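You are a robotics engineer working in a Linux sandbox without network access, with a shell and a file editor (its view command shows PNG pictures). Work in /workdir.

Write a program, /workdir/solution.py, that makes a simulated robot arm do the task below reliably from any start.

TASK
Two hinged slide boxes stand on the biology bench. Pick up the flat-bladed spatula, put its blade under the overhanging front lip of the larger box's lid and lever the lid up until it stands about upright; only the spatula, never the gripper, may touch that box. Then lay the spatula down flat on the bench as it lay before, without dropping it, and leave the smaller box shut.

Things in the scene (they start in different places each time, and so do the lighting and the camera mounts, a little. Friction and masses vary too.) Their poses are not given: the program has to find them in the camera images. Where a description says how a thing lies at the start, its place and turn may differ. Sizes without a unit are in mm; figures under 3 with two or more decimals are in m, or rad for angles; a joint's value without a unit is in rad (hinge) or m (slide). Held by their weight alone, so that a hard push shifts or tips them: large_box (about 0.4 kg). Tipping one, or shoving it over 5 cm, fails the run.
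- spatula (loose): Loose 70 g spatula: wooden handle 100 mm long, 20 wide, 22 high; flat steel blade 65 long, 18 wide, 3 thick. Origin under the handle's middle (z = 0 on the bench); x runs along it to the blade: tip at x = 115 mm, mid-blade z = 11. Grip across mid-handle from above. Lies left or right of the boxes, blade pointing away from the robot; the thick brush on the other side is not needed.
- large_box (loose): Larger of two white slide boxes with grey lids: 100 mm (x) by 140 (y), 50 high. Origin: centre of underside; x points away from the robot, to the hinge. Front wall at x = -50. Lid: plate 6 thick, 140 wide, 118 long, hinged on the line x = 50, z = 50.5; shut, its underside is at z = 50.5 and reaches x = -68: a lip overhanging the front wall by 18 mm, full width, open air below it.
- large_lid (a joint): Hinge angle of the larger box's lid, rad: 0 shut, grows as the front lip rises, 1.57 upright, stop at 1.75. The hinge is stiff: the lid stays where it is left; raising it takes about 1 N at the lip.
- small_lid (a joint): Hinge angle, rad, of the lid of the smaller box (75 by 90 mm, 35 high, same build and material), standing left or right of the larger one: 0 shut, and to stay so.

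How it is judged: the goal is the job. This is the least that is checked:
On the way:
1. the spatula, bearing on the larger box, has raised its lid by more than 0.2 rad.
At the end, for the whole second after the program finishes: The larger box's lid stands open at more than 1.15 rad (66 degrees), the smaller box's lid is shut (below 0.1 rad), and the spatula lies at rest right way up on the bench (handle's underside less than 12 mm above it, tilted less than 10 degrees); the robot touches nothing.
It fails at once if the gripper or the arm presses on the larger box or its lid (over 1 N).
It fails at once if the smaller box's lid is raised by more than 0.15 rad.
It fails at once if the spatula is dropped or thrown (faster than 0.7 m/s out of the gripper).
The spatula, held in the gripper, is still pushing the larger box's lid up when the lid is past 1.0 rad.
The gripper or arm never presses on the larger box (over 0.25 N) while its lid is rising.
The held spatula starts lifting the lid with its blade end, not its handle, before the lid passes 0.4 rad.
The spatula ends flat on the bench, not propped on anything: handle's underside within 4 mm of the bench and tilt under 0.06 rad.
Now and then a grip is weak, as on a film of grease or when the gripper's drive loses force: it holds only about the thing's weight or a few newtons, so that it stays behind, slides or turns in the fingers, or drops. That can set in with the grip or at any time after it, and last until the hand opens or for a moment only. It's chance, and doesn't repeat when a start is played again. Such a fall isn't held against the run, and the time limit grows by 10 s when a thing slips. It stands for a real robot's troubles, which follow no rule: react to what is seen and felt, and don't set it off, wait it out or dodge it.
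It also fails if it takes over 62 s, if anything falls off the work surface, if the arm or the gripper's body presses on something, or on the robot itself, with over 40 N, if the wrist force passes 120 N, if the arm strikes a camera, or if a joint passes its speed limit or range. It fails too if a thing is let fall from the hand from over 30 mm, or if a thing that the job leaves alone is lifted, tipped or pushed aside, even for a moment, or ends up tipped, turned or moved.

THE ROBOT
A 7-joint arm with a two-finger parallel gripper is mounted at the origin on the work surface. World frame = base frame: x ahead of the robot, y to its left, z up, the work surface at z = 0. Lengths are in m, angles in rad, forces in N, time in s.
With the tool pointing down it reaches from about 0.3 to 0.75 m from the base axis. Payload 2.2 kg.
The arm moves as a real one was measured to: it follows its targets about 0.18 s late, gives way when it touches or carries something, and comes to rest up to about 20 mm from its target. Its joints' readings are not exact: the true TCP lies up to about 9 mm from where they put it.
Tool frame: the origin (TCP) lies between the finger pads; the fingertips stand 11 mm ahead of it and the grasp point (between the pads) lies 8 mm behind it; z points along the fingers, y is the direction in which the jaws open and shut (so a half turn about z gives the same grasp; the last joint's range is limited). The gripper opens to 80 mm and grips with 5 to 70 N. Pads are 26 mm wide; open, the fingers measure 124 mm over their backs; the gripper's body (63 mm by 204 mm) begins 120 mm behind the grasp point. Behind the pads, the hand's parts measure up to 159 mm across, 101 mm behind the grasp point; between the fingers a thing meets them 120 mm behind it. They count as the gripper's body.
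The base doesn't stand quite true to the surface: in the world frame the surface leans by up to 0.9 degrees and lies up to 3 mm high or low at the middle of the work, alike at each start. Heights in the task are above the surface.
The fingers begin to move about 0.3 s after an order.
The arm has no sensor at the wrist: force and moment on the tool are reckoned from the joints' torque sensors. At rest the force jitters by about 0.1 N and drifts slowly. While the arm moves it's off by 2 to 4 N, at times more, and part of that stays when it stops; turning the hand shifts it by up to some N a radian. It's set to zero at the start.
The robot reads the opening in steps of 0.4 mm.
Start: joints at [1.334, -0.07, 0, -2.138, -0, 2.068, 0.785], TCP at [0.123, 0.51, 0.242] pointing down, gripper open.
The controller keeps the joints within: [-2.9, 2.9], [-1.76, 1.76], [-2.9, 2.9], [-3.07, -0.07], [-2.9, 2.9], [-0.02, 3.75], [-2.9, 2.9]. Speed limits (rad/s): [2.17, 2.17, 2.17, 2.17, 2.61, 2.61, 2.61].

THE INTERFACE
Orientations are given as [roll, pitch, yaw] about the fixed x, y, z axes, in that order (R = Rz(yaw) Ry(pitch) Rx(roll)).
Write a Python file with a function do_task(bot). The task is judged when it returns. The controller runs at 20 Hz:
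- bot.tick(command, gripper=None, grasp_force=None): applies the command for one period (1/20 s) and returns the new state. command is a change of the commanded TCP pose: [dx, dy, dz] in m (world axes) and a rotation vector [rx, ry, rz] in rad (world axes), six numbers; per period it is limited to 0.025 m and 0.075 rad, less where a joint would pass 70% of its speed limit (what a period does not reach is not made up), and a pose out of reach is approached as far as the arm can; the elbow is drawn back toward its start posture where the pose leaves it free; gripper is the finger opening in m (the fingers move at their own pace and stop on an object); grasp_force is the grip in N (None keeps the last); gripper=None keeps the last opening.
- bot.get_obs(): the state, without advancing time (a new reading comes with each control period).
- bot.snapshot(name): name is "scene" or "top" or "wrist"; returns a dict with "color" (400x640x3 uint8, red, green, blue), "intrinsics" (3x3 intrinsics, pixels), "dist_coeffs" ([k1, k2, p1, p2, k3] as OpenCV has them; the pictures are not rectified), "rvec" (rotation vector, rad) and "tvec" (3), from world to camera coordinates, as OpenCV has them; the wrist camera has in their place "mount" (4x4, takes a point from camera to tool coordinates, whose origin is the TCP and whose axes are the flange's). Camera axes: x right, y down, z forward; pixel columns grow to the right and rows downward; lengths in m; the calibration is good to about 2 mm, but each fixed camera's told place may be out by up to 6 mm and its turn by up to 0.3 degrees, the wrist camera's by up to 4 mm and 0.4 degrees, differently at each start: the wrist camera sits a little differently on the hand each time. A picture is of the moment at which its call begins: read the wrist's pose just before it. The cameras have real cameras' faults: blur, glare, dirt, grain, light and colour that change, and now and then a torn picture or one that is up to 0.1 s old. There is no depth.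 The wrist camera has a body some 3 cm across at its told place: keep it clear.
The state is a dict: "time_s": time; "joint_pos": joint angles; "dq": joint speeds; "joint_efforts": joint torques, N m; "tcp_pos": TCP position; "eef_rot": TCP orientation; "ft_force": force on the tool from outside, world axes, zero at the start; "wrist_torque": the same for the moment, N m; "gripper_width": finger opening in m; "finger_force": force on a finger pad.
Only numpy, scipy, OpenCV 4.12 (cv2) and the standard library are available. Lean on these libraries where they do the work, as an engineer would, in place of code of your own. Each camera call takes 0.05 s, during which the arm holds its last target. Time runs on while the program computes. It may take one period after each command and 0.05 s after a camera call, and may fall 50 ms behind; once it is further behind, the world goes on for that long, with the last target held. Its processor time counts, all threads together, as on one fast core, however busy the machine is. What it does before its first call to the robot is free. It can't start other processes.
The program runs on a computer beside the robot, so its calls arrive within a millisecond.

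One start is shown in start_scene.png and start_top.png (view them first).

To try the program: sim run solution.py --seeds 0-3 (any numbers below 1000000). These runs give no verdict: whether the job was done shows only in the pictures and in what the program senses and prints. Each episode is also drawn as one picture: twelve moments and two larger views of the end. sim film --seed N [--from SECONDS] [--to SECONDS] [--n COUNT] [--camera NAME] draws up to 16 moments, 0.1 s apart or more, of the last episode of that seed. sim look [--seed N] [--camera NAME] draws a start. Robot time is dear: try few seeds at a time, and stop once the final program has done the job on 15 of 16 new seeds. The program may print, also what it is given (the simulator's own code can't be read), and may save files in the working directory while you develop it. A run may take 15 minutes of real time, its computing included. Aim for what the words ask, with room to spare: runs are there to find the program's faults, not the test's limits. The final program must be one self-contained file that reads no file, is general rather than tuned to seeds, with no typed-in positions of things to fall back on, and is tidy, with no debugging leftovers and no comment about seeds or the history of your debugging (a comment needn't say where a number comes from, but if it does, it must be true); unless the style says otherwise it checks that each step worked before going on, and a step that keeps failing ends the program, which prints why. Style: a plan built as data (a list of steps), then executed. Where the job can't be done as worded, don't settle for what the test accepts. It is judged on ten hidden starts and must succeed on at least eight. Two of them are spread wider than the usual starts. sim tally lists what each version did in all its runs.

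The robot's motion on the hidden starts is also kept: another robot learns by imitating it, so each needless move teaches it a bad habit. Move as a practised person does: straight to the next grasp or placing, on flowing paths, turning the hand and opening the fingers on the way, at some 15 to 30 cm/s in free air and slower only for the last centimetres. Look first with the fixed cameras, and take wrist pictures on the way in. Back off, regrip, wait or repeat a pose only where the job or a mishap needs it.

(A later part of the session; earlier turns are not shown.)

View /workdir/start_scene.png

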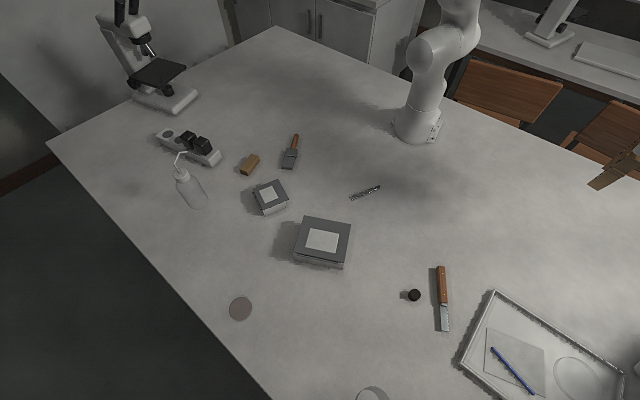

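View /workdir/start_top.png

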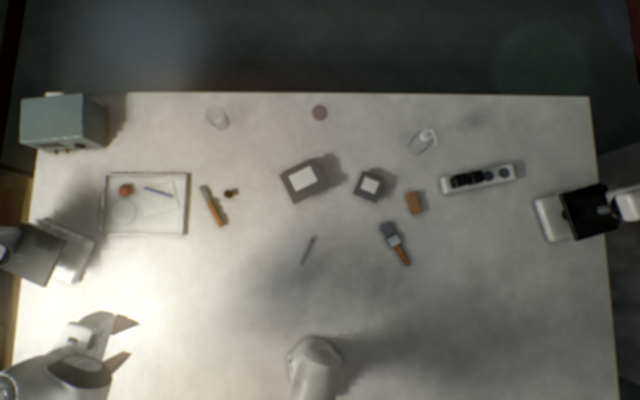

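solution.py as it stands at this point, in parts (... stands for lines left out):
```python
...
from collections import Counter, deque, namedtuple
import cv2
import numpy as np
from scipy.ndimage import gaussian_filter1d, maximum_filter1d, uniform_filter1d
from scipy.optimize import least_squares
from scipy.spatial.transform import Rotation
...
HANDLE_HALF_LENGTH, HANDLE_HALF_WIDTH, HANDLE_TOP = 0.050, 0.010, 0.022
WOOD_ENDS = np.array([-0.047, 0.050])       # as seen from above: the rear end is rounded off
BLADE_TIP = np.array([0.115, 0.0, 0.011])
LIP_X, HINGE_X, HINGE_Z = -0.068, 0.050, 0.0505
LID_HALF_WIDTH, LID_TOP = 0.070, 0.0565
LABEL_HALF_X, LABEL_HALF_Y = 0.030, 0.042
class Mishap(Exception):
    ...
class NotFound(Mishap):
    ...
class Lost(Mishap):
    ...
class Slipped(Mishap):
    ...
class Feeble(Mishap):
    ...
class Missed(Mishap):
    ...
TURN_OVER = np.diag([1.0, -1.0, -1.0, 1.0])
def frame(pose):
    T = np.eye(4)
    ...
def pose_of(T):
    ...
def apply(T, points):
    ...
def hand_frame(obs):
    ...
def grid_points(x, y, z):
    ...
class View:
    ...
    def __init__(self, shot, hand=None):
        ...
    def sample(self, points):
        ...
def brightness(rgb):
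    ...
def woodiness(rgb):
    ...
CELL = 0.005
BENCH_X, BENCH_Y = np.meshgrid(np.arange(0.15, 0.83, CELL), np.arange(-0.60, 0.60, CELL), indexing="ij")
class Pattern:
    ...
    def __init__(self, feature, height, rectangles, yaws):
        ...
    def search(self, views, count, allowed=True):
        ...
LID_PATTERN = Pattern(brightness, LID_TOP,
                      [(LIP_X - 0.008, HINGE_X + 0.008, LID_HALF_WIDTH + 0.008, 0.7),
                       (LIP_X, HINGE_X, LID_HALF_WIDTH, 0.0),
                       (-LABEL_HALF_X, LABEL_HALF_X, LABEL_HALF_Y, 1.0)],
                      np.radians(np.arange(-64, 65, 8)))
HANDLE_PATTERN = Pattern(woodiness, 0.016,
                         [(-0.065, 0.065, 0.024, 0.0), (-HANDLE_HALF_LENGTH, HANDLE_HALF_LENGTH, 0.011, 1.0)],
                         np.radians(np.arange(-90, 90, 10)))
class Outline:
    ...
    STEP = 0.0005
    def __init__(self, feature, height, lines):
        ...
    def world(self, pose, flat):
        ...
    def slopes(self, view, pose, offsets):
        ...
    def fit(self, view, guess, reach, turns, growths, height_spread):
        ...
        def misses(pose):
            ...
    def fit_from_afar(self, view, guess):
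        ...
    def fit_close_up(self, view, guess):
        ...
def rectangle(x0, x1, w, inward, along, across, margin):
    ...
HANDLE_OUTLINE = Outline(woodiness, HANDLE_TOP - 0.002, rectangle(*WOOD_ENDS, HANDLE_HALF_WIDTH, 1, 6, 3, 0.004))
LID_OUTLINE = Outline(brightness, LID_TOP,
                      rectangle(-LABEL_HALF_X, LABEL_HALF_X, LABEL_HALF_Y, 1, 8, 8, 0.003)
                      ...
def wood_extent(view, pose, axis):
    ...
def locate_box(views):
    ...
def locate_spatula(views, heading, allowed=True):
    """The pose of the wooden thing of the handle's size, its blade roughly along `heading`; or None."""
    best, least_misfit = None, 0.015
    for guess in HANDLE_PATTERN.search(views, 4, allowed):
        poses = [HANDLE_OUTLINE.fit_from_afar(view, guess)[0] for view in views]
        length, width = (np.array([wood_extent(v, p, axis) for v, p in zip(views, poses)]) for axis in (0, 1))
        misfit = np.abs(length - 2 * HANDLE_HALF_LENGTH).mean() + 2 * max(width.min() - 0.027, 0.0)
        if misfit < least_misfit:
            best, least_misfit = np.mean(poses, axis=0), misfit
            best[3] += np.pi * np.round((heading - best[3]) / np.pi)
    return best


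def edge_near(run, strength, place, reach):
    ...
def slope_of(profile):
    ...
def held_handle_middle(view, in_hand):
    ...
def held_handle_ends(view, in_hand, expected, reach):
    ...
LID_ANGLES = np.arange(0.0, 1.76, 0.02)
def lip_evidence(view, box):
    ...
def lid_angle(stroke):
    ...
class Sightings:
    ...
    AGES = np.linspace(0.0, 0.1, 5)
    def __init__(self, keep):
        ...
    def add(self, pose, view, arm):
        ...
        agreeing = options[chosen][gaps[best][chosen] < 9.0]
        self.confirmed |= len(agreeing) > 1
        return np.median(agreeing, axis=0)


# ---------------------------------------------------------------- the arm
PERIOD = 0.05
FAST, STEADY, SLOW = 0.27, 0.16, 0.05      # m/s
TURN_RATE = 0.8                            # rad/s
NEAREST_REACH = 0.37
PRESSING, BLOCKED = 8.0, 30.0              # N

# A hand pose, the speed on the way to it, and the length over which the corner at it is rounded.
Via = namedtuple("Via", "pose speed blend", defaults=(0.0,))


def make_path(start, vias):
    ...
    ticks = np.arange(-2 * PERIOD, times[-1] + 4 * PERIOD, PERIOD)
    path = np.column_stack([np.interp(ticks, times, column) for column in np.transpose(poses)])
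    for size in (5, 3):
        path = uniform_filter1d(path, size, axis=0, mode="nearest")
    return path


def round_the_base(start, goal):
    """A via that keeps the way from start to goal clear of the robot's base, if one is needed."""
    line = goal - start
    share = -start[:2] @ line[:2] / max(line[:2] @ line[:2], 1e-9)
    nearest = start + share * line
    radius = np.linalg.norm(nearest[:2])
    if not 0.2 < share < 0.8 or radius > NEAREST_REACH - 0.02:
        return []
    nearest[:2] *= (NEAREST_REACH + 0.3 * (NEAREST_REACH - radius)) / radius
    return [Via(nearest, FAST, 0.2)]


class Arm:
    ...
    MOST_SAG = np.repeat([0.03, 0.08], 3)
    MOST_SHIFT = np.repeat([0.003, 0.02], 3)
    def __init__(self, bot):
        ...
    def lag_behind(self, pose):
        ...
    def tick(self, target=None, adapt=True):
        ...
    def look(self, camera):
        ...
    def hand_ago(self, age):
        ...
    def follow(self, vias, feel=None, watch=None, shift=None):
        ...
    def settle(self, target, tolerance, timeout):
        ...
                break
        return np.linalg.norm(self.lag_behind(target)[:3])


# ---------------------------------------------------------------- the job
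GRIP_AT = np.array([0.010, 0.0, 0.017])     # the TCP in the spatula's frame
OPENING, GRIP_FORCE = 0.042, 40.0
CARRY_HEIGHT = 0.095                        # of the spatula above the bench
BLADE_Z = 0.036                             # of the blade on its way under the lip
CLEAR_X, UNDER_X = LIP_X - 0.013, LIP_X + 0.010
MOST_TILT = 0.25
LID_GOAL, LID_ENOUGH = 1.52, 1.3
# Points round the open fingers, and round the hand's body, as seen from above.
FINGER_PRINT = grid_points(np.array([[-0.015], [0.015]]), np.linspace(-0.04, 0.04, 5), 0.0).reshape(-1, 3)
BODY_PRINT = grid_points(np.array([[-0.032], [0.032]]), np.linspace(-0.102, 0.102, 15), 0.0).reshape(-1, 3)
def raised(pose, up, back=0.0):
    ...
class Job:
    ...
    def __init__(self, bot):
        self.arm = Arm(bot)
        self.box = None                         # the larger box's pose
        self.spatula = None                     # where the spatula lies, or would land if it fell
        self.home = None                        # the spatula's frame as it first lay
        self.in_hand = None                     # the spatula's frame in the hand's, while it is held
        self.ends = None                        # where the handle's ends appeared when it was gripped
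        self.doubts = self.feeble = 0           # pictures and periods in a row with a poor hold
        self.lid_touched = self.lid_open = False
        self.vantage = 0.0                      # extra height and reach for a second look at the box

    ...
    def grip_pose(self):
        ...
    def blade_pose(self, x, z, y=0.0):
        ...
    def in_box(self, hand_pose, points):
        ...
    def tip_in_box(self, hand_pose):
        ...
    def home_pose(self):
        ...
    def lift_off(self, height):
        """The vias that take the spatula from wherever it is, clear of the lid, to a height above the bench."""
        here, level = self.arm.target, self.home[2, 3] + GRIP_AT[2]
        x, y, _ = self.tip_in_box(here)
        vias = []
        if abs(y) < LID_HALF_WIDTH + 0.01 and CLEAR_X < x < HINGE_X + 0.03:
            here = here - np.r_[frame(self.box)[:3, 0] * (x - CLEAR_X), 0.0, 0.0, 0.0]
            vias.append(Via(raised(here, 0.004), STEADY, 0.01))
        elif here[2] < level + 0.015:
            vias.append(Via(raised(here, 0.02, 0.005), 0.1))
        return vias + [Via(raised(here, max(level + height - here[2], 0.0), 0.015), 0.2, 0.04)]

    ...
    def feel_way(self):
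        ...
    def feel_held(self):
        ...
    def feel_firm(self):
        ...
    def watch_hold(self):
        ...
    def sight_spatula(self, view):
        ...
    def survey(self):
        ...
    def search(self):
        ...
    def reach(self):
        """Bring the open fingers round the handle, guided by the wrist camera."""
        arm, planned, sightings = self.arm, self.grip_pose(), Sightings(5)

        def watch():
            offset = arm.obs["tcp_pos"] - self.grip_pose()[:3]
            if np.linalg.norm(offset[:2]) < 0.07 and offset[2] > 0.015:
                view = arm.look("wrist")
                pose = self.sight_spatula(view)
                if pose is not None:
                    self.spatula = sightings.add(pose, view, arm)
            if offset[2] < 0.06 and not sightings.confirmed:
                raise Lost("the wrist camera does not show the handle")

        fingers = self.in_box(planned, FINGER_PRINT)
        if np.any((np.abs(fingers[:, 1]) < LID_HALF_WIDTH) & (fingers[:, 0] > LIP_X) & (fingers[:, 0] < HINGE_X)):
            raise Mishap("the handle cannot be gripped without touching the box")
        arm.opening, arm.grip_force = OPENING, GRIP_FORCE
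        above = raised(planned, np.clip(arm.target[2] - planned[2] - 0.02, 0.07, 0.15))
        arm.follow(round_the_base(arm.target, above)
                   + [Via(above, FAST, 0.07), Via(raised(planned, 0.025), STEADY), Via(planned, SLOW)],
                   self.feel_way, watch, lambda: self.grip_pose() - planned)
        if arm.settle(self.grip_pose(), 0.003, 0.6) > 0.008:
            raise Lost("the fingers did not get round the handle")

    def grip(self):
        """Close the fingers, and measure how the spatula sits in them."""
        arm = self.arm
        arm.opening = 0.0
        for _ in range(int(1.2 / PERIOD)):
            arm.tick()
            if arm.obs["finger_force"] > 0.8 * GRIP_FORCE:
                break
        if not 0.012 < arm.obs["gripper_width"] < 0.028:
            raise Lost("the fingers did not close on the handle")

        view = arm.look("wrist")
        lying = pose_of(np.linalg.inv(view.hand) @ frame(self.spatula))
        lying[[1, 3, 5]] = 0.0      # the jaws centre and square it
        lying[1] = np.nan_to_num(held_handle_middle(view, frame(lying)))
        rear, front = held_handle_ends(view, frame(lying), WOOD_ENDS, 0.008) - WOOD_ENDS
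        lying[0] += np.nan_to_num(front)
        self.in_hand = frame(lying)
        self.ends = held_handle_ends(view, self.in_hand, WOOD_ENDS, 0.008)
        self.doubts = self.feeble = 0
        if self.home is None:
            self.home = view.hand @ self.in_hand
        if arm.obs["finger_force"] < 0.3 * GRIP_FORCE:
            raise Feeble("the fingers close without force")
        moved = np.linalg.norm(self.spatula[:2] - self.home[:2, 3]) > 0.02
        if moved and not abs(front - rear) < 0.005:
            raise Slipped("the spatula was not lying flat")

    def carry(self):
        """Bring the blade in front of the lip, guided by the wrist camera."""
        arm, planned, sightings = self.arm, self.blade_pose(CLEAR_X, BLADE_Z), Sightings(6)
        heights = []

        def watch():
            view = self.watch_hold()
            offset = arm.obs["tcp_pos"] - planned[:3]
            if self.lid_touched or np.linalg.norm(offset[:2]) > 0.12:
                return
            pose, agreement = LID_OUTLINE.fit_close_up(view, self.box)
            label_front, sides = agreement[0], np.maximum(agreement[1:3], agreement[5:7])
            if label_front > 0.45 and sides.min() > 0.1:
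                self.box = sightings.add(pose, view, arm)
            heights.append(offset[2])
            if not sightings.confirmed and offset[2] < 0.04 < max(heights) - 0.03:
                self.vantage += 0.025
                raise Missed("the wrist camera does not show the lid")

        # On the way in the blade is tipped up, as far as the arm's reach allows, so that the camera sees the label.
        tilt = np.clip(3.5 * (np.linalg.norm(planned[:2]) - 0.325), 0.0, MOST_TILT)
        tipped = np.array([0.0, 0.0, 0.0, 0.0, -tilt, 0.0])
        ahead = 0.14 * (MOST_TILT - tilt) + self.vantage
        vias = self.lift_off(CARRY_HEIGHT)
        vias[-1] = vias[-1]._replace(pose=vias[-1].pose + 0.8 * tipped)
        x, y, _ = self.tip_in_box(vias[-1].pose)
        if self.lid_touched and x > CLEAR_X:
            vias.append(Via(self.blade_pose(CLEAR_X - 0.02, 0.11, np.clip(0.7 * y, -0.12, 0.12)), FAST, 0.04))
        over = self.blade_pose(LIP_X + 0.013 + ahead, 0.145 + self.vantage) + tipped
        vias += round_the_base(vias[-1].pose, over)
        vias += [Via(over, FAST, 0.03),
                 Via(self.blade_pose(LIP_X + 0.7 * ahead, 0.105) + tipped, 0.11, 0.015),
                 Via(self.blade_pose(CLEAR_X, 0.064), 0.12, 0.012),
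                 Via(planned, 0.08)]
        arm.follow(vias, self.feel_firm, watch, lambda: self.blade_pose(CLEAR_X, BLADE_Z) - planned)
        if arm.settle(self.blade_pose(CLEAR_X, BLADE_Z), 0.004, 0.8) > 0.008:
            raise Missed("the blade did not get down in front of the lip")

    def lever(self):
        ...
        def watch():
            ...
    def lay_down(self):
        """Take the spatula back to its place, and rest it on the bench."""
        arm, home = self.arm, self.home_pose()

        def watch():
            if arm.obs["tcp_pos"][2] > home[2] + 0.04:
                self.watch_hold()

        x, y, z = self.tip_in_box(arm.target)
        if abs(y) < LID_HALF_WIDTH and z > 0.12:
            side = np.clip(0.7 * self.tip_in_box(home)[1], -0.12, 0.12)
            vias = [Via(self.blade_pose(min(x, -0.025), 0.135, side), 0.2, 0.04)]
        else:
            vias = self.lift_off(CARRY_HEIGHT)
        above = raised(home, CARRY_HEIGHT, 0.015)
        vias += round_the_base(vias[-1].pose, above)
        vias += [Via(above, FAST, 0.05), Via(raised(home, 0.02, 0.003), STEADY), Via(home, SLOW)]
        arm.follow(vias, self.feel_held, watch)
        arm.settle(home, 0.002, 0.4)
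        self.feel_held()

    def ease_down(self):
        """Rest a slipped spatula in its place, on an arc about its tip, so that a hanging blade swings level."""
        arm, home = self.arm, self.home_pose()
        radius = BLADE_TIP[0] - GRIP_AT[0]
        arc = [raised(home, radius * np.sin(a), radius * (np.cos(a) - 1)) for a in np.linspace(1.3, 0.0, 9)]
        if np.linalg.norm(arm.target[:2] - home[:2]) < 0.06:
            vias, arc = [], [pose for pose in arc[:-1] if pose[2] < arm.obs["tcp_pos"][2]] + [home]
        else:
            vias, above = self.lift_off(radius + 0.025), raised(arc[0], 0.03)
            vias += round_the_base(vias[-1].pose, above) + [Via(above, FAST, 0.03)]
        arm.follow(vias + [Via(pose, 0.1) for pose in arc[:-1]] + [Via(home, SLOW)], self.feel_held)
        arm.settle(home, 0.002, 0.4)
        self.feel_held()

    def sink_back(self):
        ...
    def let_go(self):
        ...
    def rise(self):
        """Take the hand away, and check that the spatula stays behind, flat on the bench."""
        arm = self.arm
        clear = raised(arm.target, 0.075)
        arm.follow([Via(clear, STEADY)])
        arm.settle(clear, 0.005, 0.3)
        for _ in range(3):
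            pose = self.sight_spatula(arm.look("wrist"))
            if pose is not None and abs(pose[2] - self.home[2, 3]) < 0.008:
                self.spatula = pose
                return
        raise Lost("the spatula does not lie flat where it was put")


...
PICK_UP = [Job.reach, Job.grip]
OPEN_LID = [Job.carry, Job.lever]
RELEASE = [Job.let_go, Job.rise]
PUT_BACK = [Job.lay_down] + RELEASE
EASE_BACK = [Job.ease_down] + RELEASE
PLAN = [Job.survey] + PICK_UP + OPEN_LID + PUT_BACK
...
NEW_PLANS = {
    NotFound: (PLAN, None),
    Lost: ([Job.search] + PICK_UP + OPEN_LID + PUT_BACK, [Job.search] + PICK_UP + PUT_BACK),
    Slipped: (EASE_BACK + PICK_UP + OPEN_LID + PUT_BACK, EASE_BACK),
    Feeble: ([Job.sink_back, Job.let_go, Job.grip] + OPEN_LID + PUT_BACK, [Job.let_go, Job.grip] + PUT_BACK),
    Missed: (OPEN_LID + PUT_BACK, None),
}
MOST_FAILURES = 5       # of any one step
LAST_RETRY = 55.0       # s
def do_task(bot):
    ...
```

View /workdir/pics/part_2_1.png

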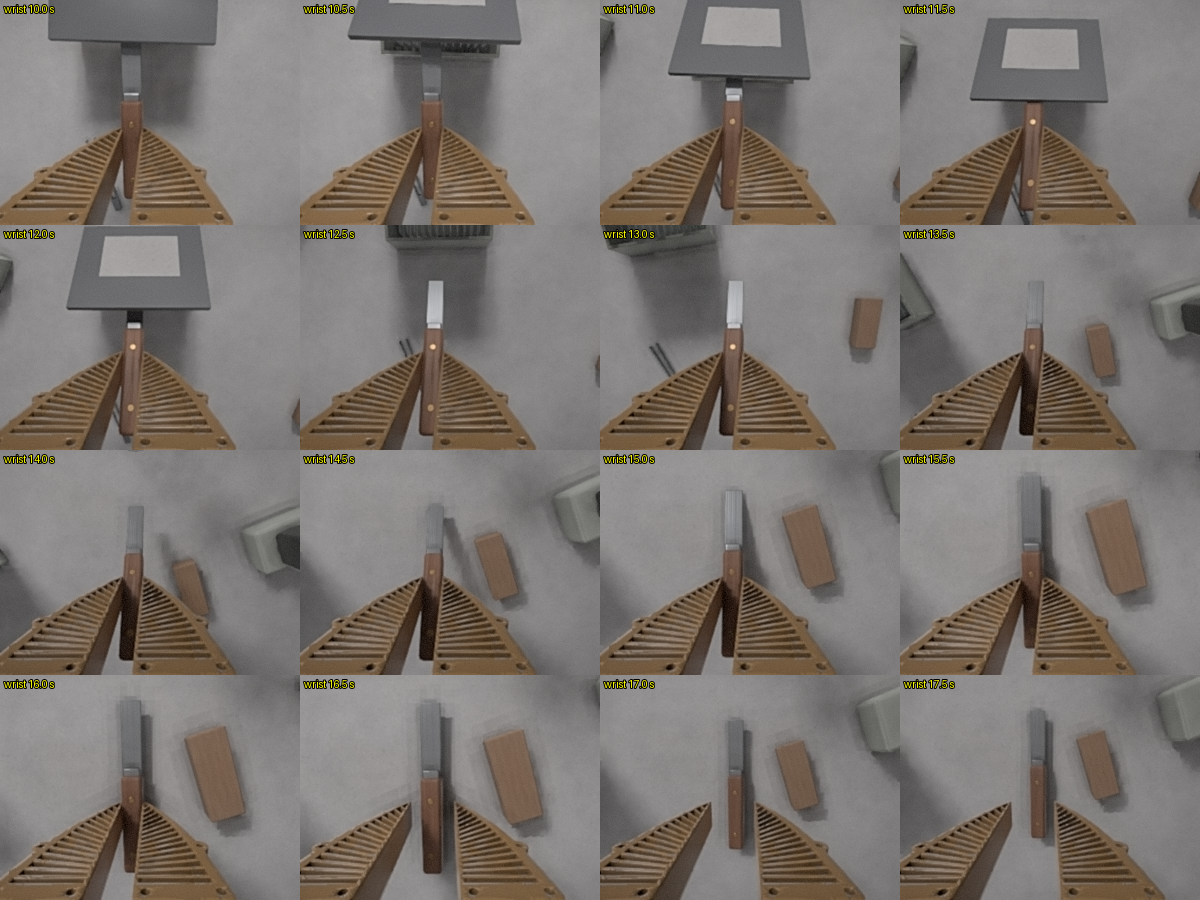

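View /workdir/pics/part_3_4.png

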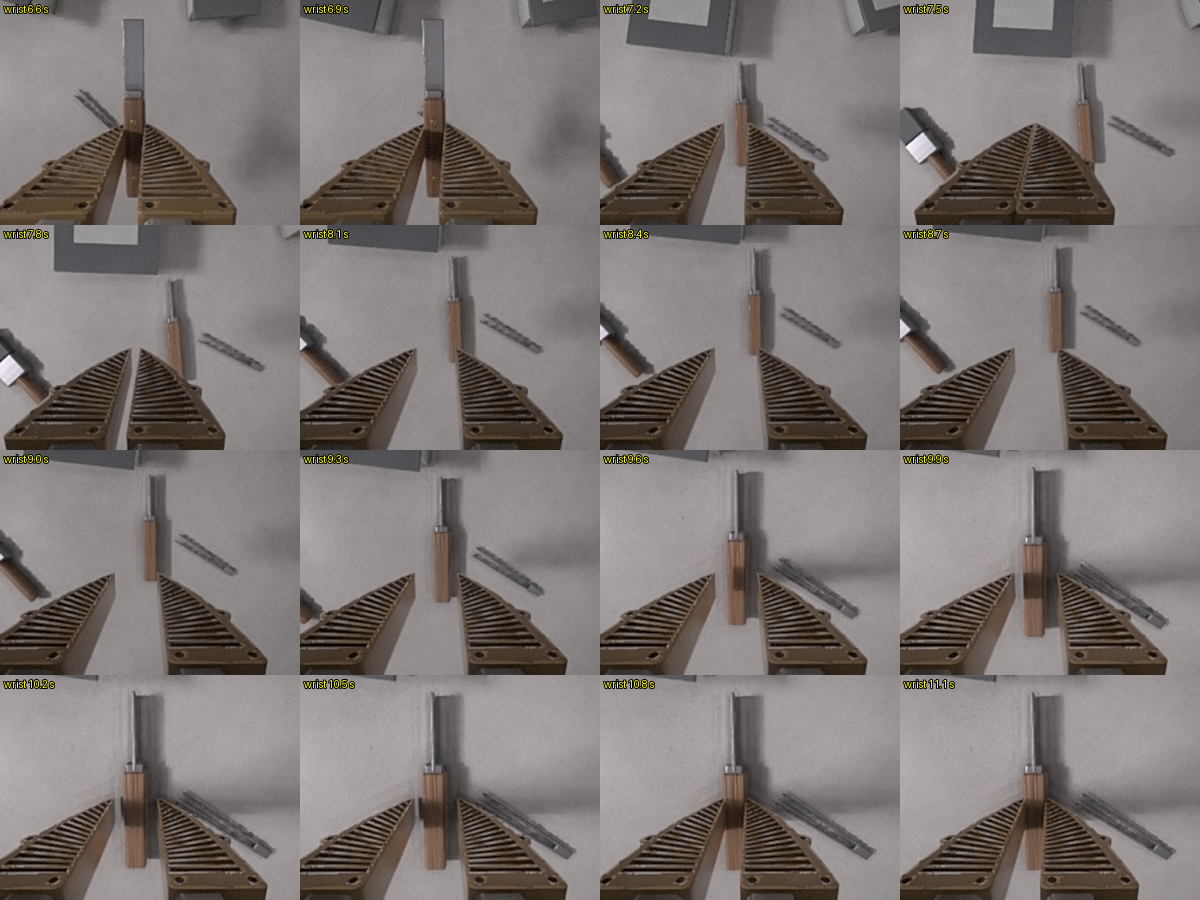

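```bash
cd /workdir; python3 - <<'E'
s=open('solution.py').read()
def rep(a,b,n=1):
    global s
    assert s.count(a)==n,(a,s.count(a))
    s=s.replace(a,b)
rep("FAST, STEADY, SLOW = 0.27, 0.16, 0.05      # m/s","FAST, LADEN, STEADY, SLOW = 0.27, 0.21, 0.16, 0.05      # m/s")
rep("TURN_RATE = 0.8                            # rad/s","TURN_RATE = 0.8                                         # rad/s")
rep("PRESSING, BLOCKED = 8.0, 30.0              # N","PRESSING, BLOCKED = 8.0, 25.0                           # N")
rep("def round_the_base(start, goal):","def round_the_base(start, goal, speed):")
rep("Via(nearest, FAST, 0.2)","Via(nearest, speed, 0.2)")
rep("round_the_base(arm.target, above)","round_the_base(arm.target, above, FAST)")
rep("round_the_base(vias[-1].pose, over)","round_the_base(vias[-1].pose, over, LADEN)")
rep("round_the_base(vias[-1].pose, above)","round_the_base(vias[-1].pose, above, LADEN)",2)
rep("Via(over, FAST","Via(over, LADEN");rep("Via(above, FAST, 0.05)","Via(above, LADEN, 0.05)");rep("Via(above, FAST, 0.03)","Via(above, LADEN, 0.03)")
rep("-0.12, 0.12)), FAST","-0.12, 0.12)), LADEN");rep("side), 0.2, 0.04)","side), LADEN, 0.04)");rep("0.015), 0.2, 0.04)","0.015), LADEN, 0.04)")
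rep('''        moved = np.linalg.norm(self.spatula[:2] - self.home[:2, 3]) > 0.02
        if moved and not''','''        fell = np.linalg.norm(self.spatula[:2] - self.home[:2, 3]) > 0.02
        self.on_its_side |= fell and arm.obs["gripper_width"] > WIDEST_GRIP
        if fell and not''')
rep("        self.lid_touched = self.lid_open = False\n","        self.lid_touched = self.lid_open = self.on_its_side = False\n")
rep("CARRY_HEIGHT = 0.095","WIDEST_GRIP = 0.019                         # the opening read on the handle's width, as against its height\nCARRY_HEIGHT = 0.095")
rep('''        for _ in range(3):
            pose = self.sight''','''        if self.on_its_side:
            raise Mishap("the spatula fell on its side, and the hand cannot turn it back")
        for _ in range(3):
            pose = self.sight''')
open('solution.py','w').write(s)
E
sed -n '/- the arm$/,$p' solution.py; awk 'length>120' solution.py
```

```text
# ---------------------------------------------------------------- the arm
PERIOD = 0.05
FAST, LADEN, STEADY, SLOW = 0.27, 0.21, 0.16, 0.05      # m/s
TURN_RATE = 0.8                                         # rad/s
NEAREST_REACH = 0.37
PRESSING, BLOCKED = 8.0, 25.0                           # N

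# A hand pose, the speed on the way to it, and the length over which the corner at it is rounded.
Via = namedtuple("Via", "pose speed blend", defaults=(0.0,))


def make_path(start, vias):
    """One pose per period along the vias, with rounded corners and gentle changes of speed."""
    corners = [start] + [via.pose for via in vias]
    poses, speeds = [start], []
    for i, via in enumerate(vias, 1):
        if not via.blend:
            poses.append(via.pose)
            speeds.append(via.speed)
            continue
        legs = [corners[j] - via.pose for j in (i - 1, i + 1)]
        back, on = (leg * min(via.blend / (np.linalg.norm(leg[:3]) + 1e-9), 0.5) for leg in legs)
        for s in np.linspace(0, 1, 9):
            poses.append(via.pose + (1 - s) ** 2 * back + s ** 2 * on)
            speeds.append(via.speed + s * (vias[i].speed - via.speed))
    steps = np.diff(poses, axis=0)
    durations = np.maximum(np.linalg.norm(steps[:, :3], axis=1) / speeds,
                           np.linalg.norm(steps[:, 3:], axis=1) / TURN_RATE)
    times = np.r_[0.0, np.cumsum(durations + 1e-6)]
    ticks = np.arange(-2 * PERIOD, times[-1] + 4 * PERIOD, PERIOD)
    path = np.column_stack([np.interp(ticks, times, column) for column in np.transpose(poses)])
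    for size in (5, 3):
        path = uniform_filter1d(path, size, axis=0, mode="nearest")
    return path


def round_the_base(start, goal, speed):
    """A via that keeps the way from start to goal clear of the robot's base, if one is needed."""
    line = goal - start
    share = -start[:2] @ line[:2] / max(line[:2] @ line[:2], 1e-9)
    nearest = start + share * line
    radius = np.linalg.norm(nearest[:2])
    if not 0.2 < share < 0.8 or radius > NEAREST_REACH - 0.02:
        return []
    nearest[:2] *= (NEAREST_REACH + 0.3 * (NEAREST_REACH - radius)) / radius
    return [Via(nearest, speed, 0.2)]


class Arm:
    """Leads the hand along paths, and makes up for the arm's sag and friction."""

    MOST_SAG = np.repeat([0.03, 0.08], 3)
    MOST_SHIFT = np.repeat([0.003, 0.02], 3)

    def __init__(self, bot):
        self.bot = bot
        self.obs = bot.get_obs()
        self.target = self.command = pose_of(hand_frame(self.obs))
        self.sent = deque([self.command] * 7, maxlen=7)
        self.trail = deque(maxlen=5)        # recent readings
        self.sag = np.zeros(6)
        self.opening = self.grip_force = None

    def lag_behind(self, pose):
        lag = pose - pose_of(hand_frame(self.obs))
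        lag[3] = (lag[3] + np.pi) % (2 * np.pi) - np.pi
        return lag

    def tick(self, target=None, adapt=True):
        if target is not None:
            self.target = target
        change = self.target + self.sag - self.command
        change[:3] *= min(1.0, 0.024 / (np.linalg.norm(change[:3]) + 1e-9))
        change[3:] *= min(1.0, 0.06 / (np.linalg.norm(change[3:]) + 1e-9))
        before, self.command = self.command, self.command + change
        turn = Rotation.from_euler("ZYX", self.command[3:]) * Rotation.from_euler("ZYX", before[3:]).inv()
        self.obs = self.bot.tick(np.r_[change[:3], turn.as_rotvec()], gripper=self.opening,
                                 grasp_force=self.grip_force)
        self.sent.append(self.command)
        self.trail.append(self.obs)
        if adapt and self.obs["ft_force"][2] < PRESSING:
            # What remains of the lag behind the commands of about 0.2 s ago is sag.
            lag = self.lag_behind(np.mean(list(self.sent)[:5], axis=0))
            self.sag = np.clip(self.sag + 0.2 * (lag - self.sag), -self.MOST_SAG, self.MOST_SAG)

    def look(self, camera):
        self.obs = self.bot.get_obs()
        view = View(self.bot.snapshot(camera), hand_frame(self.obs) if camera == "wrist" else None)
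        self.sent.append(self.command)
        self.trail.append(self.obs)
        return view

    def hand_ago(self, age):
        """The hand's frame a short time before the last reading."""
        times = [obs["time_s"] for obs in self.trail]
        poses = np.unwrap([pose_of(hand_frame(obs)) for obs in self.trail], axis=0)
        return frame([np.interp(times[-1] - age, times, column) for column in poses.T])

    def follow(self, vias, feel=None, watch=None, shift=None):
        """Follow the vias. feel() is called each period and watch() every other;
        shift() says how far the goal has moved since the vias were made."""
        path = make_path(self.target, vias)
        began, place, moved, count = self.obs["time_s"], -1.0, np.zeros(6), 0
        while place < len(path) - 1:
            # The time that a picture takes is made up over the next few periods.
            due = (self.obs["time_s"] - began) / PERIOD
            place = min(place + np.clip(due - place, 1.0, 1.5), len(path) - 1)
            if shift:
                moved = moved + np.clip(0.35 * (shift() - moved), -self.MOST_SHIFT, self.MOST_SHIFT)
            self.tick(np.array([np.interp(place, range(len(path)), column) for column in path.T]) + moved)
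            if feel:
                feel()
            count += 1
            if watch and count % 2 == 0:
                watch()

    def settle(self, target, tolerance, timeout):
        """Hold the target until the hand is within the tolerance of it; returns the distance left."""
        for _ in range(int(timeout / PERIOD)):
            self.tick(target)
            if np.abs(self.lag_behind(target)[:3]).max() < tolerance:
                break
        return np.linalg.norm(self.lag_behind(target)[:3])


# ---------------------------------------------------------------- the job
GRIP_AT = np.array([0.010, 0.0, 0.017])     # the TCP in the spatula's frame
OPENING, GRIP_FORCE = 0.042, 40.0
WIDEST_GRIP = 0.019                         # the opening read on the handle's width, as against its height
CARRY_HEIGHT = 0.095                        # of the spatula above the bench
BLADE_Z = 0.036                             # of the blade on its way under the lip
CLEAR_X, UNDER_X = LIP_X - 0.013, LIP_X + 0.010
MOST_TILT = 0.25
LID_GOAL, LID_ENOUGH = 1.52, 1.3
# Points round the open fingers, and round the hand's body, as seen from above.
FINGER_PRINT = grid_points(np.array([[-0.015], [0.015]]), np.linspace(-0.04, 0.04, 5), 0.0).reshape(-1, 3)
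BODY_PRINT = grid_points(np.array([[-0.032], [0.032]]), np.linspace(-0.102, 0.102, 15), 0.0).reshape(-1, 3)


def raised(pose, up, back=0.0):
    """A pose moved up, and back along its heading."""
    return pose + np.r_[-back * np.cos(pose[3]), -back * np.sin(pose[3]), up, 0.0, 0.0, 0.0]


class Job:
    """What is known of the things, and the steps of the job."""

    def __init__(self, bot):
        self.arm = Arm(bot)
        self.box = None                         # the larger box's pose
        self.spatula = None                     # where the spatula lies, or would land if it fell
        self.home = None                        # the spatula's frame as it first lay
        self.in_hand = None                     # the spatula's frame in the hand's, while it is held
        self.ends = None                        # where the handle's ends appeared when it was gripped
        self.doubts = self.feeble = 0           # pictures and periods in a row with a poor hold
        self.lid_touched = self.lid_open = self.on_its_side = False
        self.vantage = 0.0                      # extra height and reach for a second look at the box

    # ---- poses
    def grip_pose(self):
        return np.r_[apply(frame(self.spatula), GRIP_AT), self.spatula[3], 0.0, 0.0]

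    def blade_pose(self, x, z, y=0.0):
        """The hand pose that holds the spatula level, pointing at the hinge, its tip at (x, y, z) of the box."""
        spatula = frame(self.box) @ frame(np.r_[np.array([x, y, z]) - BLADE_TIP, 0.0])
        return pose_of(spatula @ np.linalg.inv(self.in_hand))

    def in_box(self, hand_pose, points):
        """Points of the hand's frame, in the box's frame."""
        return apply(np.linalg.inv(frame(self.box)) @ frame(hand_pose), points)

    def tip_in_box(self, hand_pose):
        return self.in_box(hand_pose, apply(self.in_hand, BLADE_TIP))

    def home_pose(self):
        """The hand pose that lays the spatula where it lay, drawn back if the open lid is in the hand's way."""
        pose = pose_of(self.home @ np.linalg.inv(self.in_hand))
        body = self.in_box(pose, BODY_PRINT)
        overlap = body[np.abs(body[:, 1]) < LID_HALF_WIDTH + 0.015, 0] - (HINGE_X - 0.025)
        pose[:3] -= frame(self.box)[:3, 0] * overlap.max(initial=0.0)
        return pose

    def lift_off(self, height):
        """The vias that take the spatula from wherever it is, clear of the lid, to a height above the bench."""
        here, level = self.arm.target, self.home[2, 3] + GRIP_AT[2]
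        x, y, _ = self.tip_in_box(here)
        vias = []
        if abs(y) < LID_HALF_WIDTH + 0.01 and CLEAR_X < x < HINGE_X + 0.03:
            here = here - np.r_[frame(self.box)[:3, 0] * (x - CLEAR_X), 0.0, 0.0, 0.0]
            vias.append(Via(raised(here, 0.004), STEADY, 0.01))
        elif here[2] < level + 0.015:
            vias.append(Via(raised(here, 0.02, 0.005), 0.1))
        return vias + [Via(raised(here, max(level + height - here[2], 0.0), 0.015), LADEN, 0.04)]

    # ---- checks on the way
    def feel_way(self):
        if np.linalg.norm(self.arm.obs["ft_force"]) > BLOCKED:
            raise (Lost if self.in_hand is None else Slipped)("the hand ran into something")

    def feel_held(self):
        if self.arm.obs["gripper_width"] < 0.010:
            self.in_hand = None
            raise Lost("the spatula is out of the fingers")
        self.spatula = np.r_[pose_of(hand_frame(self.arm.obs) @ self.in_hand)[:4]]
        self.spatula[2] = self.home[2, 3]

    def feel_firm(self):
        self.feel_held()
        self.feel_way()
        self.feeble = self.feeble + 1 if self.arm.obs["finger_force"] < 0.3 * GRIP_FORCE else 0
        if self.feeble > 2:
            on_bench = self.arm.obs["tcp_pos"][2] < self.grip_pose()[2] + 0.008
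            raise (Feeble if on_bench else Slipped)("the fingers have lost their force")

    def watch_hold(self):
        """Take a wrist picture, and check that the handle's ends are still where they were."""
        view = self.arm.look("wrist")
        moved = np.abs(held_handle_ends(view, self.in_hand, self.ends, 0.004) - self.ends)
        steady = (moved < [0.003, 0.002]) | np.isnan(self.ends)
        self.doubts = 0 if steady.all() else self.doubts + 1
        if self.doubts >= 3:
            raise Slipped("the spatula has moved in the fingers")
        return view

    def sight_spatula(self, view):
        """The spatula's pose in a wrist picture, or None. A finger may hide one side of the handle."""
        pose, (rear, left, right, front) = HANDLE_OUTLINE.fit_close_up(view, self.spatula)
        return pose if min(rear, front) > 0.6 and (max(left, right) > 0.8 or left + right > 1.1) else None

    # ---- steps
    def survey(self):
        views = [self.arm.look("scene"), self.arm.look("top")]
        self.box, self.spatula = locate_box(views), locate_spatula(views, heading=0.0)
        if self.box is None or self.spatula is None:
            raise NotFound("the %s is not to be seen" % ("larger box" if self.box is None else "spatula"))

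    def search(self):
        """Rise above where the spatula should be, and look for it around there."""
        arm = self.arm
        arm.opening = OPENING
        vantage = raised(self.grip_pose(), 0.14, 0.03)
        clear = raised(arm.target, max(0.06 - arm.target[2], 0.0))
        arm.follow([Via(clear, STEADY, 0.02), Via(vantage, STEADY)])
        arm.settle(vantage, 0.005, 0.4)
        nearby = np.hypot(BENCH_X - self.spatula[0], BENCH_Y - self.spatula[1]) < 0.2
        for camera, allowed in (("wrist", nearby), ("scene", nearby), ("top", nearby), ("scene", True)):
            pose = locate_spatula([arm.look(camera)], self.spatula[3], allowed)
            if pose is not None:
                self.spatula = pose
                return
        raise Lost("the spatula is not to be seen")

    def reach(self):
        """Bring the open fingers round the handle, guided by the wrist camera."""
        arm, planned, sightings = self.arm, self.grip_pose(), Sightings(5)

        def watch():
            offset = arm.obs["tcp_pos"] - self.grip_pose()[:3]
            if np.linalg.norm(offset[:2]) < 0.07 and offset[2] > 0.015:
                view = arm.look("wrist")
                pose = self.sight_spatula(view)
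                if pose is not None:
                    self.spatula = sightings.add(pose, view, arm)
            if offset[2] < 0.06 and not sightings.confirmed:
                raise Lost("the wrist camera does not show the handle")

        fingers = self.in_box(planned, FINGER_PRINT)
        if np.any((np.abs(fingers[:, 1]) < LID_HALF_WIDTH) & (fingers[:, 0] > LIP_X) & (fingers[:, 0] < HINGE_X)):
            raise Mishap("the handle cannot be gripped without touching the box")
        arm.opening, arm.grip_force = OPENING, GRIP_FORCE
        above = raised(planned, np.clip(arm.target[2] - planned[2] - 0.02, 0.07, 0.15))
        arm.follow(round_the_base(arm.target, above, FAST)
                   + [Via(above, FAST, 0.07), Via(raised(planned, 0.025), STEADY), Via(planned, SLOW)],
                   self.feel_way, watch, lambda: self.grip_pose() - planned)
        if arm.settle(self.grip_pose(), 0.003, 0.6) > 0.008:
            raise Lost("the fingers did not get round the handle")

    def grip(self):
        """Close the fingers, and measure how the spatula sits in them."""
        arm = self.arm
        arm.opening = 0.0
        for _ in range(int(1.2 / PERIOD)):
            arm.tick()
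            if arm.obs["finger_force"] > 0.8 * GRIP_FORCE:
                break
        if not 0.012 < arm.obs["gripper_width"] < 0.028:
            raise Lost("the fingers did not close on the handle")

        view = arm.look("wrist")
        lying = pose_of(np.linalg.inv(view.hand) @ frame(self.spatula))
        lying[[1, 3, 5]] = 0.0      # the jaws centre and square it
        lying[1] = np.nan_to_num(held_handle_middle(view, frame(lying)))
        rear, front = held_handle_ends(view, frame(lying), WOOD_ENDS, 0.008) - WOOD_ENDS
        lying[0] += np.nan_to_num(front)
        self.in_hand = frame(lying)
        self.ends = held_handle_ends(view, self.in_hand, WOOD_ENDS, 0.008)
        self.doubts = self.feeble = 0
        if self.home is None:
            self.home = view.hand @ self.in_hand
        if arm.obs["finger_force"] < 0.3 * GRIP_FORCE:
            raise Feeble("the fingers close without force")
        fell = np.linalg.norm(self.spatula[:2] - self.home[:2, 3]) > 0.02
        self.on_its_side |= fell and arm.obs["gripper_width"] > WIDEST_GRIP
        if fell and not abs(front - rear) < 0.005:
            raise Slipped("the spatula was not lying flat")

    def carry(self):
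        """Bring the blade in front of the lip, guided by the wrist camera."""
        arm, planned, sightings = self.arm, self.blade_pose(CLEAR_X, BLADE_Z), Sightings(6)
        heights = []

        def watch():
            view = self.watch_hold()
            offset = arm.obs["tcp_pos"] - planned[:3]
            if self.lid_touched or np.linalg.norm(offset[:2]) > 0.12:
                return
            pose, agreement = LID_OUTLINE.fit_close_up(view, self.box)
            label_front, sides = agreement[0], np.maximum(agreement[1:3], agreement[5:7])
            if label_front > 0.45 and sides.min() > 0.1:
                self.box = sightings.add(pose, view, arm)
            heights.append(offset[2])
            if not sightings.confirmed and offset[2] < 0.04 < max(heights) - 0.03:
                self.vantage += 0.025
                raise Missed("the wrist camera does not show the lid")

        # On the way in the blade is tipped up, as far as the arm's reach allows, so that the camera sees the label.
        tilt = np.clip(3.5 * (np.linalg.norm(planned[:2]) - 0.325), 0.0, MOST_TILT)
        tipped = np.array([0.0, 0.0, 0.0, 0.0, -tilt, 0.0])
        ahead = 0.14 * (MOST_TILT - tilt) + self.vantage
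        vias = self.lift_off(CARRY_HEIGHT)
        vias[-1] = vias[-1]._replace(pose=vias[-1].pose + 0.8 * tipped)
        x, y, _ = self.tip_in_box(vias[-1].pose)
        if self.lid_touched and x > CLEAR_X:
            vias.append(Via(self.blade_pose(CLEAR_X - 0.02, 0.11, np.clip(0.7 * y, -0.12, 0.12)), LADEN, 0.04))
        over = self.blade_pose(LIP_X + 0.013 + ahead, 0.145 + self.vantage) + tipped
        vias += round_the_base(vias[-1].pose, over, LADEN)
        vias += [Via(over, LADEN, 0.03),
                 Via(self.blade_pose(LIP_X + 0.7 * ahead, 0.105) + tipped, 0.11, 0.015),
                 Via(self.blade_pose(CLEAR_X, 0.064), 0.12, 0.012),
                 Via(planned, 0.08)]
        arm.follow(vias, self.feel_firm, watch, lambda: self.blade_pose(CLEAR_X, BLADE_Z) - planned)
        if arm.settle(self.blade_pose(CLEAR_X, BLADE_Z), 0.004, 0.8) > 0.008:
            raise Missed("the blade did not get down in front of the lip")

    def lever(self):
        """Slide the blade under the lip and lead its tip round the hinge, watching the lid follow."""
        arm, stroke = self.arm, []

        def watch():
            view = self.watch_hold()
            x, _, z = self.tip_in_box(pose_of(view.hand))
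            blade = np.arctan2(z - HINGE_Z, HINGE_X - x)
            if blade > 0.9:
                stroke.append((blade, lip_evidence(view, self.box)))

        vias = [Via(self.blade_pose(UNDER_X, z), SLOW) for z in (BLADE_Z, HINGE_Z + 0.012)]
        for angle in np.linspace(0.25, LID_GOAL, 12):
            radius = np.interp(angle, [0.25, 0.6, LID_GOAL], [0.106, 0.102, 0.099])
            vias.append(Via(self.blade_pose(HINGE_X - radius * np.cos(angle), HINGE_Z + radius * np.sin(angle)), 0.085))
        self.lid_touched = True
        arm.follow(vias, self.feel_firm, watch)
        arm.settle(arm.target, 0.004, 0.4)
        watch()
        angle = lid_angle(stroke)
        if angle < LID_ENOUGH:
            raise Missed("the lid followed the blade only to %.2f rad" % angle)
        self.lid_open = True
        print("the lid followed the blade to %.2f rad" % angle)

    def lay_down(self):
        """Take the spatula back to its place, and rest it on the bench."""
        arm, home = self.arm, self.home_pose()

        def watch():
            if arm.obs["tcp_pos"][2] > home[2] + 0.04:
                self.watch_hold()

        x, y, z = self.tip_in_box(arm.target)
        if abs(y) < LID_HALF_WIDTH and z > 0.12:
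            side = np.clip(0.7 * self.tip_in_box(home)[1], -0.12, 0.12)
            vias = [Via(self.blade_pose(min(x, -0.025), 0.135, side), LADEN, 0.04)]
        else:
            vias = self.lift_off(CARRY_HEIGHT)
        above = raised(home, CARRY_HEIGHT, 0.015)
        vias += round_the_base(vias[-1].pose, above, LADEN)
        vias += [Via(above, LADEN, 0.05), Via(raised(home, 0.02, 0.003), STEADY), Via(home, SLOW)]
        arm.follow(vias, self.feel_held, watch)
        arm.settle(home, 0.002, 0.4)
        self.feel_held()

    def ease_down(self):
        """Rest a slipped spatula in its place, on an arc about its tip, so that a hanging blade swings level."""
        arm, home = self.arm, self.home_pose()
        radius = BLADE_TIP[0] - GRIP_AT[0]
        arc = [raised(home, radius * np.sin(a), radius * (np.cos(a) - 1)) for a in np.linspace(1.3, 0.0, 9)]
        if np.linalg.norm(arm.target[:2] - home[:2]) < 0.06:
            vias, arc = [], [pose for pose in arc[:-1] if pose[2] < arm.obs["tcp_pos"][2]] + [home]
        else:
            vias, above = self.lift_off(radius + 0.025), raised(arc[0], 0.03)
            vias += round_the_base(vias[-1].pose, above, LADEN) + [Via(above, LADEN, 0.03)]
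        arm.follow(vias + [Via(pose, 0.1) for pose in arc[:-1]] + [Via(home, SLOW)], self.feel_held)
        arm.settle(home, 0.002, 0.4)
        self.feel_held()

    def sink_back(self):
        """Bring the fingers back down round the spatula, which they have hardly lifted."""
        rest = self.arm.target.copy()
        rest[2] = self.grip_pose()[2]
        self.arm.follow([Via(rest, SLOW)], self.feel_held)
        self.arm.settle(rest, 0.003, 0.4)
        self.feel_held()

    def let_go(self):
        arm = self.arm
        arm.opening, self.in_hand = OPENING, None
        for _ in range(int(1.2 / PERIOD)):
            arm.tick(adapt=False)
            if arm.obs["gripper_width"] > 0.028:
                return
        raise Mishap("the fingers do not open")

    def rise(self):
        """Take the hand away, and check that the spatula stays behind, flat on the bench."""
        arm = self.arm
        clear = raised(arm.target, 0.075)
        arm.follow([Via(clear, STEADY)])
        arm.settle(clear, 0.005, 0.3)
        if self.on_its_side:
            raise Mishap("the spatula fell on its side, and the hand cannot turn it back")
        for _ in range(3):
            pose = self.sight_spatula(arm.look("wrist"))
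            if pose is not None and abs(pose[2] - self.home[2, 3]) < 0.008:
                self.spatula = pose
                return
        raise Lost("the spatula does not lie flat where it was put")


# ---------------------------------------------------------------- the plan
PICK_UP = [Job.reach, Job.grip]
OPEN_LID = [Job.carry, Job.lever]
RELEASE = [Job.let_go, Job.rise]
PUT_BACK = [Job.lay_down] + RELEASE
EASE_BACK = [Job.ease_down] + RELEASE
PLAN = [Job.survey] + PICK_UP + OPEN_LID + PUT_BACK

# The plan that follows each kind of mishap: (while the lid is yet to be opened, once it is open).
NEW_PLANS = {
    NotFound: (PLAN, None),
    Lost: ([Job.search] + PICK_UP + OPEN_LID + PUT_BACK, [Job.search] + PICK_UP + PUT_BACK),
    Slipped: (EASE_BACK + PICK_UP + OPEN_LID + PUT_BACK, EASE_BACK),
    Feeble: ([Job.sink_back, Job.let_go, Job.grip] + OPEN_LID + PUT_BACK, [Job.let_go, Job.grip] + PUT_BACK),
    Missed: (OPEN_LID + PUT_BACK, None),
}
MOST_FAILURES = 5       # of any one step
LAST_RETRY = 55.0       # s


def do_task(bot):
    job, plan, failures, given_up = Job(bot), list(PLAN), Counter(), False
    while plan:
        step = plan.pop(0)
        try:
            step(job)
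        except Mishap as mishap:
            now = job.arm.obs["time_s"]
            print("%.1f s, %s: %s" % (now, step.__name__, mishap))
            if given_up:
                break
            failures[step] += 1
            plan = list(NEW_PLANS.get(type(mishap), (None, None))[job.lid_open] or [])
            if not plan or failures[step] >= MOST_FAILURES or now > LAST_RETRY:
                print("giving up: %s" % mishap)
                given_up, plan = True, [] if job.in_hand is None else list(EASE_BACK)
    if not given_up:
        print("done: the lid is open and the spatula lies on the bench")
```

```bash
cd /workdir; python3 - <<'E'
s=open('solution.py').read()
def rep(a,b,n=1):
    global s
    assert s.count(a)==n,(a,s.count(a))
    s=s.replace(a,b)
rep("np.r_[pose_of(hand_frame(self.arm.obs) @ self.in_hand)[:4]]","pose_of(hand_frame(self.arm.obs) @ self.in_hand)[:4]")
rep('''    # ---- checks on the way
''','''    def round_the_lid(self, aside, height):
        """A via that keeps the blade clear of a raised lid, between the box's front and a pose beside the box."""
        x, y, _ = self.tip_in_box(aside)
        if not self.lid_touched or x < CLEAR_X:
            return []
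        return [Via(self.blade_pose(CLEAR_X - 0.02, height, np.clip(0.7 * y, -0.12, 0.12)), LADEN, 0.04)]

    # ---- checks on the way
''')
rep('''        x, y, _ = self.tip_in_box(vias[-1].pose)
        if self.lid_touched and x > CLEAR_X:
            vias.append(Via(self.blade_pose(CLEAR_X - 0.02, 0.11, np.clip(0.7 * y, -0.12, 0.12)), LADEN, 0.04))
''','''        vias += self.round_the_lid(vias[-1].pose, 0.11)
''')
rep('''raised(arc[0], 0.03)
''','''raised(arc[0], 0.03)
            if abs(self.tip_in_box(arm.target)[1]) < LID_HALF_WIDTH:
                vias += self.round_the_lid(above, 0.14)
''')
rep('''        self.on_its_side |= fell and arm.obs["gripper_width"] > WIDEST_GRIP
''','')
rep('''        fell = np.linalg''','''        self.on_its_side = arm.obs["finger_force"] > 0.8 * GRIP_FORCE and arm.obs["gripper_width"] > WIDEST_GRIP
        fell = np.linalg''')
rep("        if self.on_its_side:","        if self.lid_open and self.on_its_side:")
rep("# the opening read on the handle's width, as against its height","# any wider, and the fingers span the handle's height")
rep("search(views, 4, allowed)","search(views, 5, allowed)")
rep('''        self.obs = self.bot.get_obs()
        view = View''','''        """Take a picture; the arm holds its command for that period."""
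        self.obs = self.bot.get_obs()
        view = View''')
rep('''    def tick(self, target=None, adapt=True):
''','''    def tick(self, target=None, adapt=True):
        """Command the target, plus the sag, for one period."""
''')
rep('''    def survey(self):
''','''    def survey(self):
        """Find the box and the spatula with the fixed cameras."""
''')
rep('''    def let_go(self):
''','''    def let_go(self):
        """Open the fingers."""
''')
rep("MOST_TILT = 0.25\n","MOST_TILT = 0.25                            # of the blade, upward, while it is carried to the box\n")
rep("LID_GOAL, LID_ENOUGH = 1.52, 1.3\n","LID_GOAL, LID_ENOUGH = 1.52, 1.3            # the blade's last angle; the least lid angle accepted\n")
rep('''        heights = []
''','''        heights = []        # of the hand above its goal, picture by picture
''')
rep('''            if not sightings.confirmed and offset[2] < 0.04 < max(heights) - 0.03:
''','''            came_down = max(heights) > 0.07 and heights[-1] < 0.04
            if came_down and not sightings.confirmed:
''')
open('solution.py','w').write(s)
E
awk 'length>120' solution.py; sim run solution.py --seeds 100-107
```

```text
seed 100: ran (15.14 s, 0.19 s of it while the program computed)
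  peaks (forces smoothed over 0.04 s; joint_speed as a share of its limit): {'wrist_N': 2.74, 'joint_speed': 0.4}
  printed:
    the lid followed the blade to 1.48 rad
    done: the lid is open and the spatula lies on the bench
seed 101: ran (20.73 s, 0.18 s of it while the program computed)
  peaks (forces smoothed over 0.04 s; joint_speed as a share of its limit): {'wrist_N': 2.67, 'joint_speed': 0.38}
  printed:
    the lid followed the blade to 1.48 rad
    12.7 s, lay_down: the spatula has moved in the fingers
    done: the lid is open and the spatula lies on the bench
seed 102: ran (17.93 s, 0.18 s of it while the program computed)
  peaks (forces smoothed over 0.04 s; joint_speed as a share of its limit): {'wrist_N': 4.38, 'joint_speed': 0.42}
  printed:
    the lid followed the blade to 1.48 rad
    done: the lid is open and the spatula lies on the bench
seed 103: ran (19.99 s, 0.19 s of it while the program computed)
  peaks (forces smoothed over 0.04 s; joint_speed as a share of its limit): {'wrist_N': 4.73, 'joint_speed': 0.49}
  printed:
    the lid followed the blade to 1.46 rad
    done: the lid is open and the spatula lies on the bench
seed 104: ran (16.11 s, 0.21 s of it while the program computed)
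  peaks (forces smoothed over 0.04 s; joint_speed as a share of its limit): {'wrist_N': 2.72, 'joint_speed': 0.37}
  printed:
    the lid followed the blade to 1.48 rad
    done: the lid is open and the spatula lies on the bench
seed 105: ran (20.45 s, 0.2 s of it while the program computed)
  peaks (forces smoothed over 0.04 s; joint_speed as a share of its limit): {'wrist_N': 5.56, 'joint_speed': 0.36}
  printed:
    the lid followed the blade to 1.46 rad
    done: the lid is open and the spatula lies on the bench
seed 106: ran (17.57 s, 0.23 s of it while the program computed)
  peaks (forces smoothed over 0.04 s; joint_speed as a share of its limit): {'wrist_N': 3.21, 'joint_speed': 0.53}
  printed:
    the lid followed the blade to 1.46 rad
    done: the lid is open and the spatula lies on the bench
seed 107: ran (24.05 s, 0.15 s of it while the program computed)
  peaks (forces smoothed over 0.04 s; joint_speed as a share of its limit): {'wrist_N': 3.76, 'joint_speed': 0.52}
  printed:
    6.2 s, carry: the spatula has moved in the fingers
    the lid followed the blade to 1.52 rad
    done: the lid is open and the spatula lies on the bench
seed 100 drawn, picture: /workdir/pics/film_59_100.png
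seed 101 drawn, picture: /workdir/pics/film_59_101.png
seed 102 drawn, picture: /workdir/pics/film_59_102.png
seed 103 drawn, picture: /workdir/pics/film_59_103.png
seed 104 drawn, picture: /workdir/pics/film_59_104.png
seed 105 drawn, picture: /workdir/pics/film_59_105.png
seed 106 drawn, picture: /workdir/pics/film_59_106.png
seed 107 drawn, picture: /workdir/pics/film_59_107.png
8 run
```

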